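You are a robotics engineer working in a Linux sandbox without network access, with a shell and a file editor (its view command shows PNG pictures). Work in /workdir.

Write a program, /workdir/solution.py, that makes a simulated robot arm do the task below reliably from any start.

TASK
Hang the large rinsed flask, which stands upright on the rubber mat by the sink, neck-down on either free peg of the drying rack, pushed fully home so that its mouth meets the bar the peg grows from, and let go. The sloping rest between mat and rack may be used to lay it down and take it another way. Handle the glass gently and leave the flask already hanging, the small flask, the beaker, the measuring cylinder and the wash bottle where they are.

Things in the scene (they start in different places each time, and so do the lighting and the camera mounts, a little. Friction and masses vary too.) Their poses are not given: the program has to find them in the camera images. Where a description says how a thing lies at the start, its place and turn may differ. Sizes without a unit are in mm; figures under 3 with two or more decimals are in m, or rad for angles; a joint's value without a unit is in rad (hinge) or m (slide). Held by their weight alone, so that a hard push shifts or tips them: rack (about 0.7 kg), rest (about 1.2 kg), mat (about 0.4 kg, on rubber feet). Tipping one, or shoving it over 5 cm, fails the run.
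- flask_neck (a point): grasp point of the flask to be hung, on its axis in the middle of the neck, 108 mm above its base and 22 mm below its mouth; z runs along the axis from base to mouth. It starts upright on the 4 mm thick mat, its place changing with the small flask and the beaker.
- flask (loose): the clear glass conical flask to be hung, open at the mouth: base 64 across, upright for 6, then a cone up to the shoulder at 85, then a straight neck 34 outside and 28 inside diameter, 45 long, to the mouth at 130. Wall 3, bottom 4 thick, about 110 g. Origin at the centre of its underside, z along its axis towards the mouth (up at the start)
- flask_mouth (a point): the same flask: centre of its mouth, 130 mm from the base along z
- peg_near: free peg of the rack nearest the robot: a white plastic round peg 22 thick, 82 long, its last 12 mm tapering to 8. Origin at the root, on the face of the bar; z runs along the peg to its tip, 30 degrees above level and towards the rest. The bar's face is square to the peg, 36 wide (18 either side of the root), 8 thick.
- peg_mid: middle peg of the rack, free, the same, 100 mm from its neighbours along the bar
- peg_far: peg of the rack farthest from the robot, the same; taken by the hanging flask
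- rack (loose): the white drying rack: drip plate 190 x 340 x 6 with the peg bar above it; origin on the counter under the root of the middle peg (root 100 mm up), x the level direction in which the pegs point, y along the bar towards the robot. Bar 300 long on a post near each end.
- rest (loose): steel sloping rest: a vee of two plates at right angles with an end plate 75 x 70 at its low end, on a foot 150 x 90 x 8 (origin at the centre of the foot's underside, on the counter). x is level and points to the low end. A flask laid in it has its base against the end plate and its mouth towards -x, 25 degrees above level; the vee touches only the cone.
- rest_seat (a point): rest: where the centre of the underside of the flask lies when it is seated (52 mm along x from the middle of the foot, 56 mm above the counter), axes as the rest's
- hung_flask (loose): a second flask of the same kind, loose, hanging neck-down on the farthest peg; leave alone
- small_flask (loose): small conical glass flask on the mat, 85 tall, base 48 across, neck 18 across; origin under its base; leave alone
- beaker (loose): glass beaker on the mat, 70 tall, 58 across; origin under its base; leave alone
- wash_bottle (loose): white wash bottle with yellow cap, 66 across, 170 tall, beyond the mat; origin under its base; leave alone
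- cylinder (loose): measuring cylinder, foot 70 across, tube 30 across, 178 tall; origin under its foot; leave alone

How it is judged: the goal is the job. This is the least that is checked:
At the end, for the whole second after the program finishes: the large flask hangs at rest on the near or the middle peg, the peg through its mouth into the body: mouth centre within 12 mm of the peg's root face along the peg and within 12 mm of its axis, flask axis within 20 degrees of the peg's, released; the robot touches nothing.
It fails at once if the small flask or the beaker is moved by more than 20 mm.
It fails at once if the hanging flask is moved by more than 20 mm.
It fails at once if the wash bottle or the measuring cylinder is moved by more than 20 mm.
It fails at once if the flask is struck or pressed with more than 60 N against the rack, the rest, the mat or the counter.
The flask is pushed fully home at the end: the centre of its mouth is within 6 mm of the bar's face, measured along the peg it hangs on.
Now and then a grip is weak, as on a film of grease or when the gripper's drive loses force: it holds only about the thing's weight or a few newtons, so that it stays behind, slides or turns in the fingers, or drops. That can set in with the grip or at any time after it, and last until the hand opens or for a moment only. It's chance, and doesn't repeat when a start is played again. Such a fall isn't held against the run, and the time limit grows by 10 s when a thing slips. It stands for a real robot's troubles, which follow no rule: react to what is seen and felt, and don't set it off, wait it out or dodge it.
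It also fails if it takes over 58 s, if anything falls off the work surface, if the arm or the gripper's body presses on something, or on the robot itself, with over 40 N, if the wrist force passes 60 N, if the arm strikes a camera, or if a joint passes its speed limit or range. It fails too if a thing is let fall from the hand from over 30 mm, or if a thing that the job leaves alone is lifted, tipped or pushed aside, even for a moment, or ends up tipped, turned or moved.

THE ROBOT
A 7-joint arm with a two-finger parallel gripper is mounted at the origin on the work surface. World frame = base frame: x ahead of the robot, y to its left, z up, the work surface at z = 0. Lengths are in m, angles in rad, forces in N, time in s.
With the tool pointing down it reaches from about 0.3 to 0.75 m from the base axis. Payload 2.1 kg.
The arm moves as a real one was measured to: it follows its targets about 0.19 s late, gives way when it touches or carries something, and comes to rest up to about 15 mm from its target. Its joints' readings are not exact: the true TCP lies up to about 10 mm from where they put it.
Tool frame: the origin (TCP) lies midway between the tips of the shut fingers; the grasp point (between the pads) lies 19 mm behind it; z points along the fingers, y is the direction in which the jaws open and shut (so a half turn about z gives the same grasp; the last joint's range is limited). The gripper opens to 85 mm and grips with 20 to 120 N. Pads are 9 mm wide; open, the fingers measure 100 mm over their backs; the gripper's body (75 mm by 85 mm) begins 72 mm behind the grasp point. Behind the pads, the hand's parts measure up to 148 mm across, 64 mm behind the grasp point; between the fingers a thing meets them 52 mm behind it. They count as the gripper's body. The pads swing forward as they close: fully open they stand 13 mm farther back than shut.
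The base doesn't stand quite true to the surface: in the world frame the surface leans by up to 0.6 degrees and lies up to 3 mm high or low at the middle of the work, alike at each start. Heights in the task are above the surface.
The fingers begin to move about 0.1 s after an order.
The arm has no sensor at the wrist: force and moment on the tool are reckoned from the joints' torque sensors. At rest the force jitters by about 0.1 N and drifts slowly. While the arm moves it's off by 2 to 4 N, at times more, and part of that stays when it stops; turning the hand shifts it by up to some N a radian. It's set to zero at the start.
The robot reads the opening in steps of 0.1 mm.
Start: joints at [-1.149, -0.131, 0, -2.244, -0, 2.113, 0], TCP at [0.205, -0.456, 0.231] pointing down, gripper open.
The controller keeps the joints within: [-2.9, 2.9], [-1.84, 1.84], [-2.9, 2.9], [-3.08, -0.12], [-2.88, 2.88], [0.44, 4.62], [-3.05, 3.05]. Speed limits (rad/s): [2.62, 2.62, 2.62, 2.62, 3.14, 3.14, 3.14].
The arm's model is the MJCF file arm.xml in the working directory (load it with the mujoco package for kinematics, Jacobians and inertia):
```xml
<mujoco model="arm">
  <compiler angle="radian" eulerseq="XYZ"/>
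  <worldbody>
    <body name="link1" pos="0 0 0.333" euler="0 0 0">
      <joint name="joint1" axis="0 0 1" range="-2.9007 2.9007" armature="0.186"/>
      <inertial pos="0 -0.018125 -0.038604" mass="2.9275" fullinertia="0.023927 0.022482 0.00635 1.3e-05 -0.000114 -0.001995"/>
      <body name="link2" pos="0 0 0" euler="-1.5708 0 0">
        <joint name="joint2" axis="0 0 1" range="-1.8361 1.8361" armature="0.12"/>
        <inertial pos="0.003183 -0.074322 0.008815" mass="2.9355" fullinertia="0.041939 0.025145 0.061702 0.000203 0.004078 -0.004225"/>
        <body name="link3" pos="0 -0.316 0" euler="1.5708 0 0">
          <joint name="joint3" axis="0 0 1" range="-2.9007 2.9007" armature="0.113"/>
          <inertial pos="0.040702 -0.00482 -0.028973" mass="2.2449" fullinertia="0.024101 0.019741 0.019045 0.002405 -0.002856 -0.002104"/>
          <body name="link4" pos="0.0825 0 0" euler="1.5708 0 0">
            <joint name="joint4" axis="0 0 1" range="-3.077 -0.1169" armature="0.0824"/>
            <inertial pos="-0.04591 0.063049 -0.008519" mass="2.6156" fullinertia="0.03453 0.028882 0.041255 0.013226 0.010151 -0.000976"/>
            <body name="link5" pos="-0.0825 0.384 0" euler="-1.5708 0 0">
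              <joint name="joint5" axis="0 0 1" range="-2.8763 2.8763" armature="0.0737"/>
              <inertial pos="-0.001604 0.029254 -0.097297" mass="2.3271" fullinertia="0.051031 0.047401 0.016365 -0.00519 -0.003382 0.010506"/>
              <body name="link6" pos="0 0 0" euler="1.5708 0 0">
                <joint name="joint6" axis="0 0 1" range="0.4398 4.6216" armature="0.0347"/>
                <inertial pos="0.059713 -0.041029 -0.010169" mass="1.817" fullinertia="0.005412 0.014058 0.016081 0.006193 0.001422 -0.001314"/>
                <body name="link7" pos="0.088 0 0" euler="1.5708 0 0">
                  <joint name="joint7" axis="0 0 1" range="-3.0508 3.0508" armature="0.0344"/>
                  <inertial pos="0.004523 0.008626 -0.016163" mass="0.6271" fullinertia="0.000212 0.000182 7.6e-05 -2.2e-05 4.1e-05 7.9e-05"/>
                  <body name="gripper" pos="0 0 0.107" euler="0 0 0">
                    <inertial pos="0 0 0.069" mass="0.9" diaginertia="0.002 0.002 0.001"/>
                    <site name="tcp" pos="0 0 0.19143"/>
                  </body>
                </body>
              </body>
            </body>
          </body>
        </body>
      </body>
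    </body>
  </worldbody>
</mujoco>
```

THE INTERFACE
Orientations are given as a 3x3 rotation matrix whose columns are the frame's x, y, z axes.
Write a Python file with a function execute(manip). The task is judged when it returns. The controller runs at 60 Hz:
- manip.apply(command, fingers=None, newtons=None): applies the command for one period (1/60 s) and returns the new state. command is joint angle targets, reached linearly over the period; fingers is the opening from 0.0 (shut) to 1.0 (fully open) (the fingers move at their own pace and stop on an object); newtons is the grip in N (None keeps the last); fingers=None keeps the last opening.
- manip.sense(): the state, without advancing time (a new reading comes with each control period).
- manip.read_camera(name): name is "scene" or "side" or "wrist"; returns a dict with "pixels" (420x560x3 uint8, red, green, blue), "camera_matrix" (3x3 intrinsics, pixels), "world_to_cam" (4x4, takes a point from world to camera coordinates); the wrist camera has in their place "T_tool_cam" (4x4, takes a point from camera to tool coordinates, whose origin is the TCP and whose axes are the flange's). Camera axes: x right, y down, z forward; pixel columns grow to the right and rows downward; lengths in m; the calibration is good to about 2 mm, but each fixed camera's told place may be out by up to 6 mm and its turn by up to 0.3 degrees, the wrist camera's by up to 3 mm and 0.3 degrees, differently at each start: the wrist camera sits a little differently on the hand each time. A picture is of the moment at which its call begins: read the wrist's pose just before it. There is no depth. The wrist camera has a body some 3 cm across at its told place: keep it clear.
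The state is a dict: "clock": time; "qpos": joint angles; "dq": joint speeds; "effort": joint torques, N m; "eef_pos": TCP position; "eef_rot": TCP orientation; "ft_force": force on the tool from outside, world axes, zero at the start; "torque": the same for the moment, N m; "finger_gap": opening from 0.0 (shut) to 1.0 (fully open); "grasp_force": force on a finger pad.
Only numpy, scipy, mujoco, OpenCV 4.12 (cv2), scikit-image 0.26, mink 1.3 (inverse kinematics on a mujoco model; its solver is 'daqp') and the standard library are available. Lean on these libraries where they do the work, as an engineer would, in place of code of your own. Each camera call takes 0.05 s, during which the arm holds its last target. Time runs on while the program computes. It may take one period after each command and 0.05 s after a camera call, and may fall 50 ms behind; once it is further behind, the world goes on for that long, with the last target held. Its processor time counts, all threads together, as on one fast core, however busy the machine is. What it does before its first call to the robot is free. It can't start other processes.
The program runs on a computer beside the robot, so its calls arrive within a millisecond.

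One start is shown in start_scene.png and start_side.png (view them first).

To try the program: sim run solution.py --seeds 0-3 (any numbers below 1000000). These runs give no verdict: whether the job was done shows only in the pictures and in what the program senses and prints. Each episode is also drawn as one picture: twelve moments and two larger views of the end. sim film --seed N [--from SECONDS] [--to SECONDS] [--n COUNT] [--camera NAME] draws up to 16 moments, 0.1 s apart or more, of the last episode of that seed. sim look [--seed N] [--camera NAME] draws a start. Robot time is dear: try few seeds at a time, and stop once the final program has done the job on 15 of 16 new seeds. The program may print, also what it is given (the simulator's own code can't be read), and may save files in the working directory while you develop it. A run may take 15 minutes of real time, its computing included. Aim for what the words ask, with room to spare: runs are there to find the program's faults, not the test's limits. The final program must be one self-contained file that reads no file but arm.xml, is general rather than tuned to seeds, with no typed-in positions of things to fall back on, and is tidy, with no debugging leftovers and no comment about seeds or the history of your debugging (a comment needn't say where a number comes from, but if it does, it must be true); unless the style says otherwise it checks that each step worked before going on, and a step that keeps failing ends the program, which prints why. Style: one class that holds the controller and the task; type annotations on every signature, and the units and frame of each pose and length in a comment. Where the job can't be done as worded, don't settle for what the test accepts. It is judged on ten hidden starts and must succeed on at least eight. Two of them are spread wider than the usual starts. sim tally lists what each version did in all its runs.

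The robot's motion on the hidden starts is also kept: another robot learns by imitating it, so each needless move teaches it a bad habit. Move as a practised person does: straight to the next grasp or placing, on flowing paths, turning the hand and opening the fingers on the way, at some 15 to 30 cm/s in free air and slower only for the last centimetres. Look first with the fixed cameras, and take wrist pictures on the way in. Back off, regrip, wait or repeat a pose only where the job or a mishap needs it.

View /workdir/start_scene.png

View /workdir/start_side.png

```bash
cd /workdir; ls -la; sim --help; sim run --help; sim film --help; sim look --help; nproc; python -V
```

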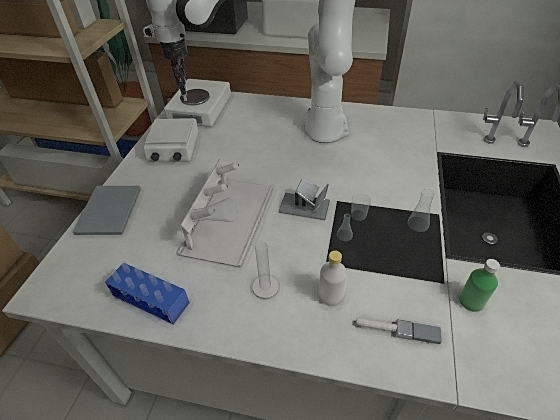

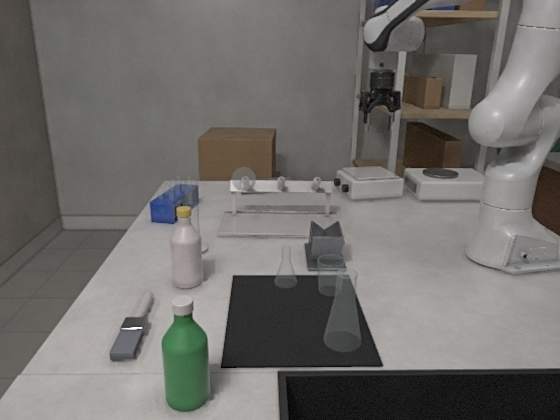

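```text
total 624
drwxr-xr-x  3 agent agent   4096 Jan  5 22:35 .
drwxr-xr-x 23 root  root    4096 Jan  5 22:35 ..
-rw-r--r--  1 agent agent   2520 Jan  1  1970 arm.xml
drwxr-xr-x  2 agent agent   4096 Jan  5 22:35 pics
-rw-r--r--  1 agent agent 335713 Jan  1  1970 start_scene.png
-rw-r--r--  1 agent agent 286192 Jan  1  1970 start_side.png
usage: sim [-h] {run,look,film,tally} ...

positional arguments:
  {run,look,film,tally}

options:
  -h, --help            show this help message and exit
usage: sim run [-h] [--seeds SEEDS] [--film] program

positional arguments:
  program

options:
  -h, --help     show this help message and exit
  --seeds SEEDS
  --film
usage: sim film [-h] [--seed SEED] [--from START] [--to STOP] [--n N]
                [--camera CAMERA]

options:
  -h, --help       show this help message and exit
  --seed SEED
  --from START
  --to STOP
  --n N
  --camera CAMERA
usage: sim look [-h] [--seed SEED] [--camera CAMERA]

options:
  -h, --help       show this help message and exit
  --seed SEED
  --camera CAMERA
4
Python 3.13.15
```

```bash
cd /workdir; mkdir -p dev data; cat > dev/grab.py <<'E'
import pickle, time, numpy as np
def execute(manip):
    d={'state':manip.sense()}
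    for n in ('scene','side','wrist'):
        d[n]=manip.read_camera(n)
    np.set_printoptions(precision=4,suppress=True)
    for n in ('scene','side','wrist'):
        print(n,{k:v for k,v in d[n].items() if k!='pixels'})
    print(d['state'])
    pickle.dump(d,open('/workdir/data/grab_%d.pkl'%(time.time()*1000),'wb'))
E
time sim run dev/grab.py --seeds 0; ls data pics; time sim look --seed 1; ls pics
```

```text
seed 0: ran (1.45 s)
  peaks (forces smoothed over 0.04 s; joint_speed as a share of its limit): {'wrist_N': 0.08, 'joint_speed': 0.0}
  printed:
    scene {'camera_matrix': array([[396.9002,   0.    , 285.4971],
           [  0.    , 396.9002, 208.4616],
           [  0.    ,   0.    ,   1.    ]]), 'world_to_cam': array([[-0.2261,  0.9741,  0.0098,  0.1511],
           [ 0.697 ,  0.1688, -0.6969, -0.3013],
           [-0.6805, -0.1507, -0.7171,  1.5662],
           [ 0.    ,  0.    ,  0.    ,  1.    ]])}
    side {'camera_matrix': array([[470.947 ,   0.    , 277.1262],
           [  0.    , 470.947 , 210.8062],
           [  0.    ,   0.    ,   1.    ]]), 'world_to_cam': array([[-0.9998,  0.0191,  0.0113,  0.5637],
           [-0.0048,  0.3131, -0.9497,  0.1218],
           [-0.0216, -0.9495, -0.3129,  1.1536],
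           [ 0.    ,  0.    ,  0.    ,  1.    ]])}
    wrist {'camera_matrix': array([[430.6978,   0.    , 274.2693],
           [  0.    , 430.6978, 211.9104],
           [  0.    ,   0.    ,   1.    ]]), 'T_tool_cam': array([[ 0.0009,  0.9567,  0.2909, -0.0825],
           [-1.    ,  0.0007,  0.0009, -0.0082],
           [ 0.0006, -0.2909,  0.9567, -0.1721],
           [ 0.    ,  0.    ,  0.    ,  1.    ]])}
    {'clock': 0.0, 'qpos': array([-1.149 , -0.1293,  0.    , -2.2432, -0.    ,  2.1124,  0.    ]), 'dq': array([-0.0015, -0.0003, -0.0011,  0.    ,  0.001 ,  0.0019,  0.0001]), 'effort': array([ -0.2474, -26.6601,  -0.3857,  23.2061,   0.6787,   2.4129,
             0.0575]), 'eef_pos': array([ 0.2047, -0.4562,  0.2306]), 'eef_rot': array([[ 0.4094, -0.9124, -0.0006],
           [-0.9124, -0.4094,  0.0014],
           [-0.0015,  0.    , -1.    ]]), 'ft_force': array([0., 0., 0.]), 'torque': array([-0.0015, -0.001 , -0.0023]), 'grasp_force': 0.0, 'finger_gap': 0.9999765807962527}
1 run
data:
grab_1799188564118.pkl

pics:
picture: /workdir/pics/look_1.png
look_1.png

real	0m3.490s
user	0m0.023s
sys	0m0.004s

real	0m2.036s
user	0m0.021s
sys	0m0.008s
```

View /workdir/pics/look_1.png

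```bash
cd /workdir; python -c "
import cv2
a=cv2.imread('start_scene.png')[130:330,160:460];b=cv2.imread('start_side.png')[150:370,150:450]
import numpy as np
cv2.imwrite('pics/z.png',np.vstack([cv2.resize(x,None,fx=4,fy=4,interpolation=cv2.INTER_CUBIC) for x in (a,b)]))
print(cv2.imread('pics/look_1.png').shape)"; sim look --seed 2 --camera foo; sim tally
```

View /workdir/pics/z.png

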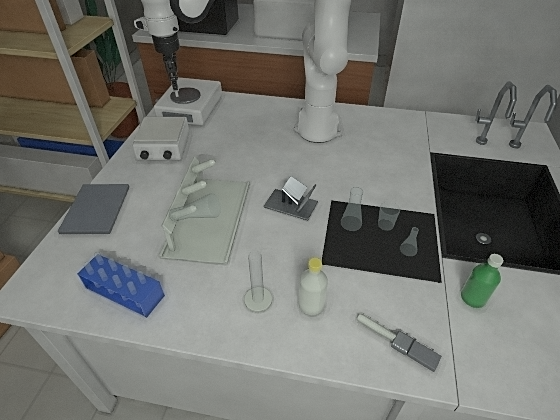

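```text
(420, 560, 3)
version 1, dev/grab.py: 1 runs, on seeds 0; peak wrist force 0 N, highest fall 0 mm, largest shift of a thing to be left alone 0 mm
The program as it stands hasn't run.
refused: cameras: scene, side, wrist
```

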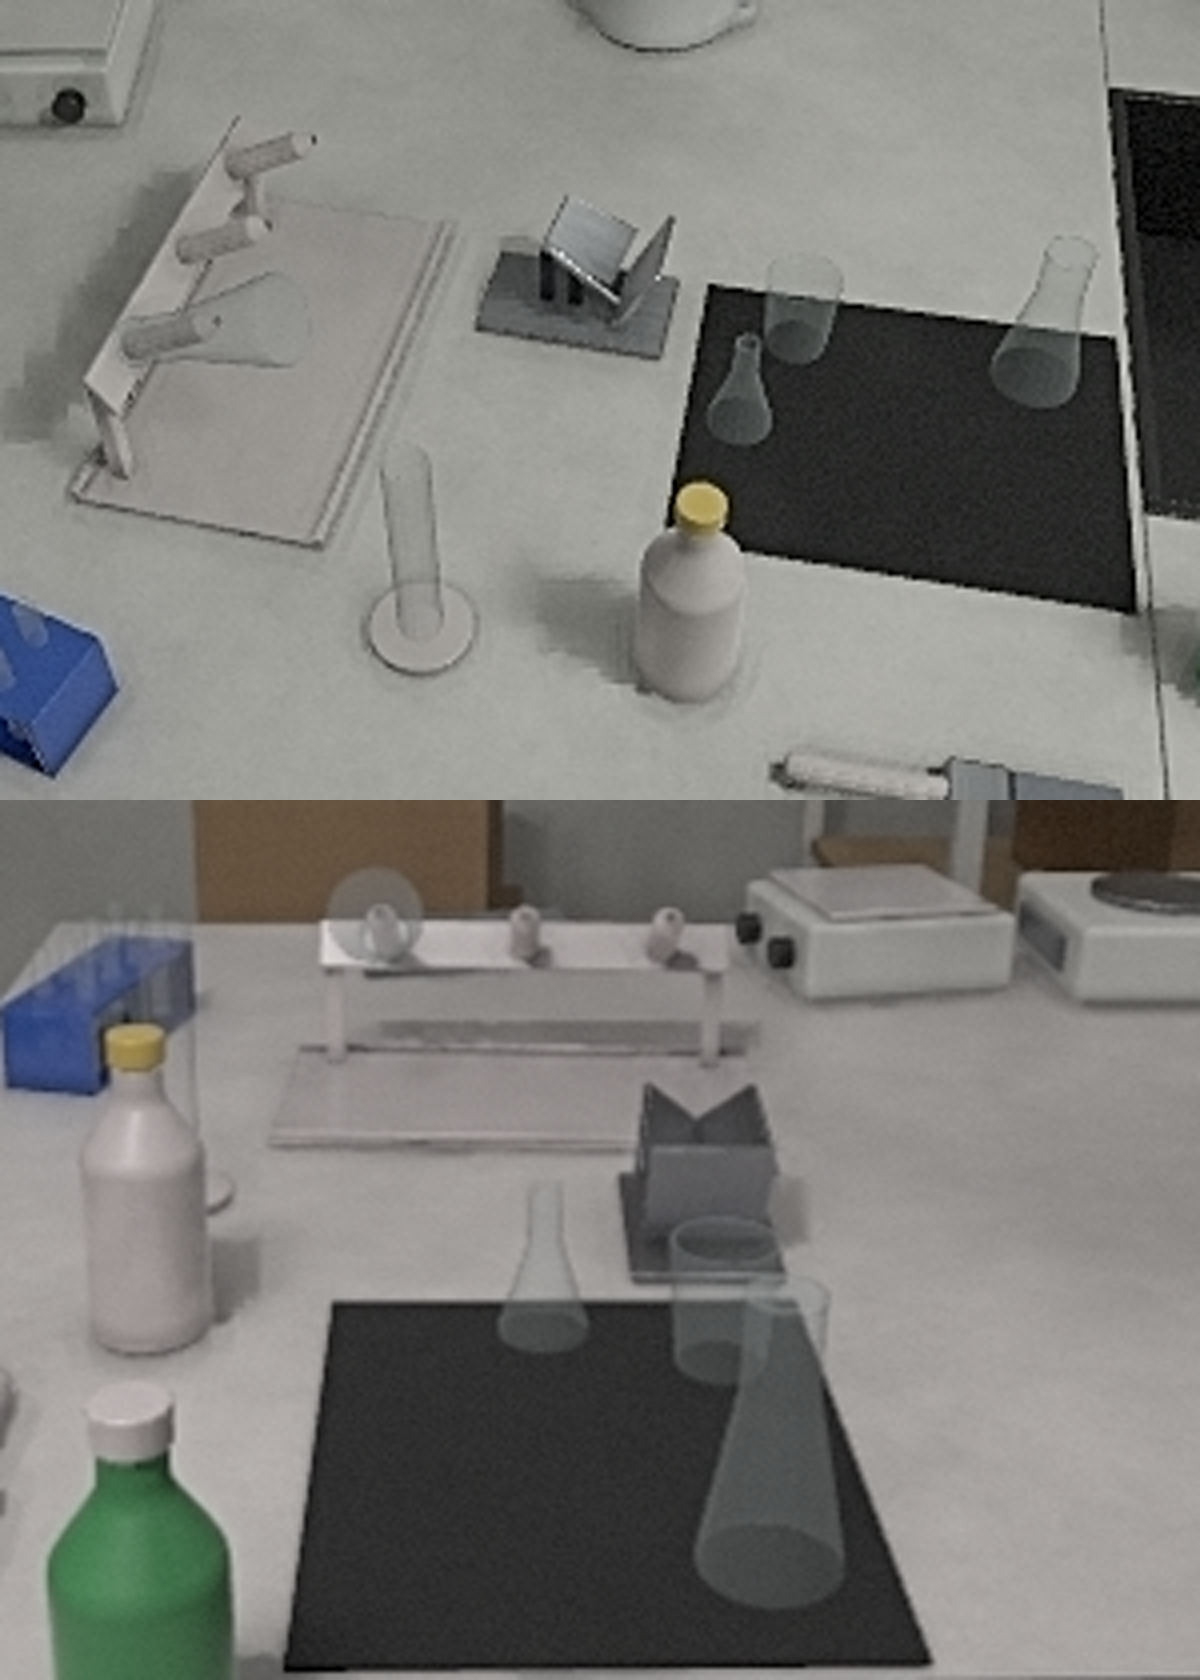

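```bash
cd /workdir; for s in $(seq 2 13); do sim look --seed $s >/dev/null; done; sim look --seed 0 --camera wrist; ls pics; python -c "
import cv2, numpy as np
im=[cv2.resize(cv2.imread(f'pics/look_{s}.png')[110:350,110:490],None,fx=1.6,fy=1.6,interpolation=cv2.INTER_CUBIC) for s in range(2,14)]
cv2.imwrite('pics/z.png',np.vstack([np.hstack(im[i:i+3]) for i in range(0,12,3)]))
import pickle,glob
d=pickle.load(open(glob.glob('data/grab*')[0],'rb'))
cv2.imwrite('pics/w.png',cv2.resize(d['wrist']['pixels'][...,::-1],None,fx=2,fy=2))
"
```

View /workdir/pics/z.png

View /workdir/pics/w.png

```text
picture: /workdir/pics/look_15.png
look_1.png
look_10.png
look_11.png
look_12.png
look_13.png
look_14.png
look_15.png
look_3.png
look_4.png
look_5.png
look_6.png
look_7.png
look_8.png
look_9.png
z.png
[ WARN:0@0.007] global loadsave.cpp:275 findDecoder imread_('pics/look_2.png'): can't open/read file: check file path/integrity
Traceback (most recent call last):
  File "<string>", line 3, in <module>
    im=[cv2.resize(cv2.imread(f'pics/look_{s}.png')[110:350,110:490],None,fx=1.6,fy=1.6,interpolation=cv2.INTER_CUBIC) for s in range(2,14)]
                   ~~~~~~~~~~~~~~~~~~~~~~~~~~~~~~~~^^^^^^^^^^^^^^^^^
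TypeError: 'NoneType' object is not subscriptable
```

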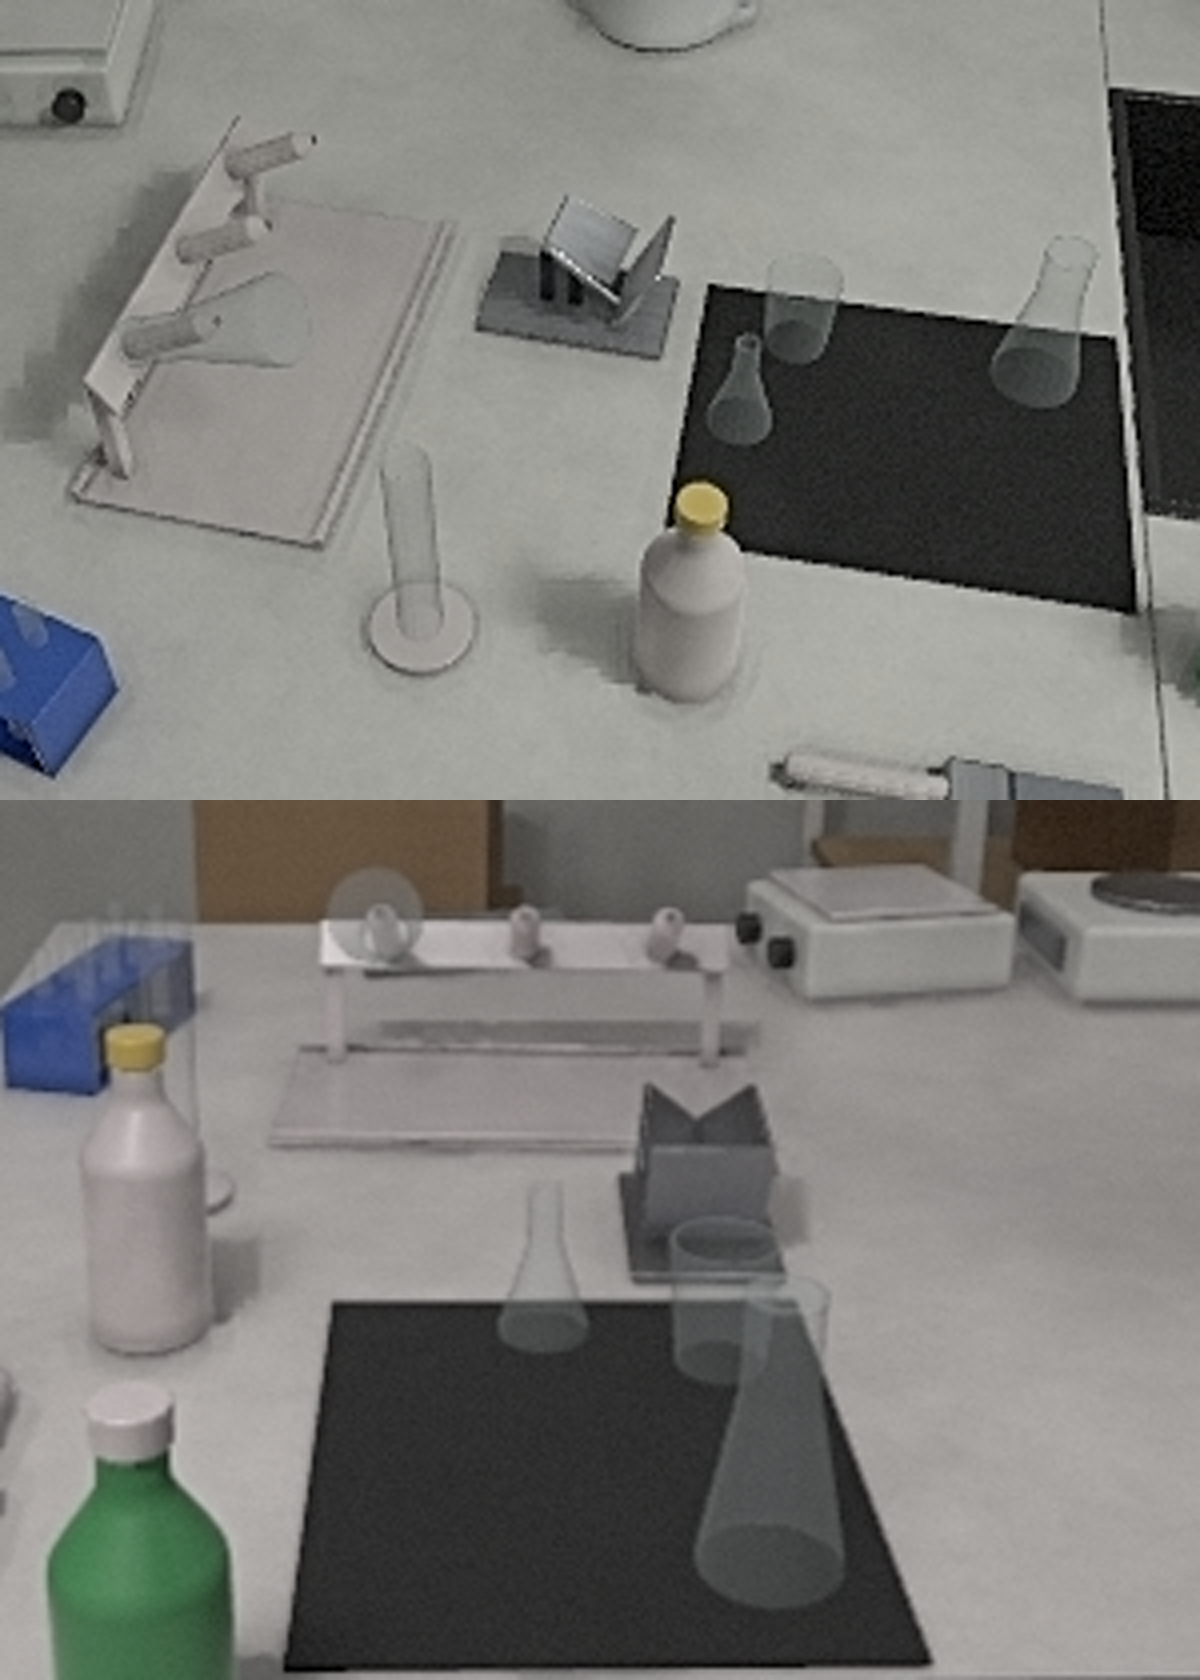

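```text
The path /workdir/pics/w.png does not exist. Please provide a valid path.
```

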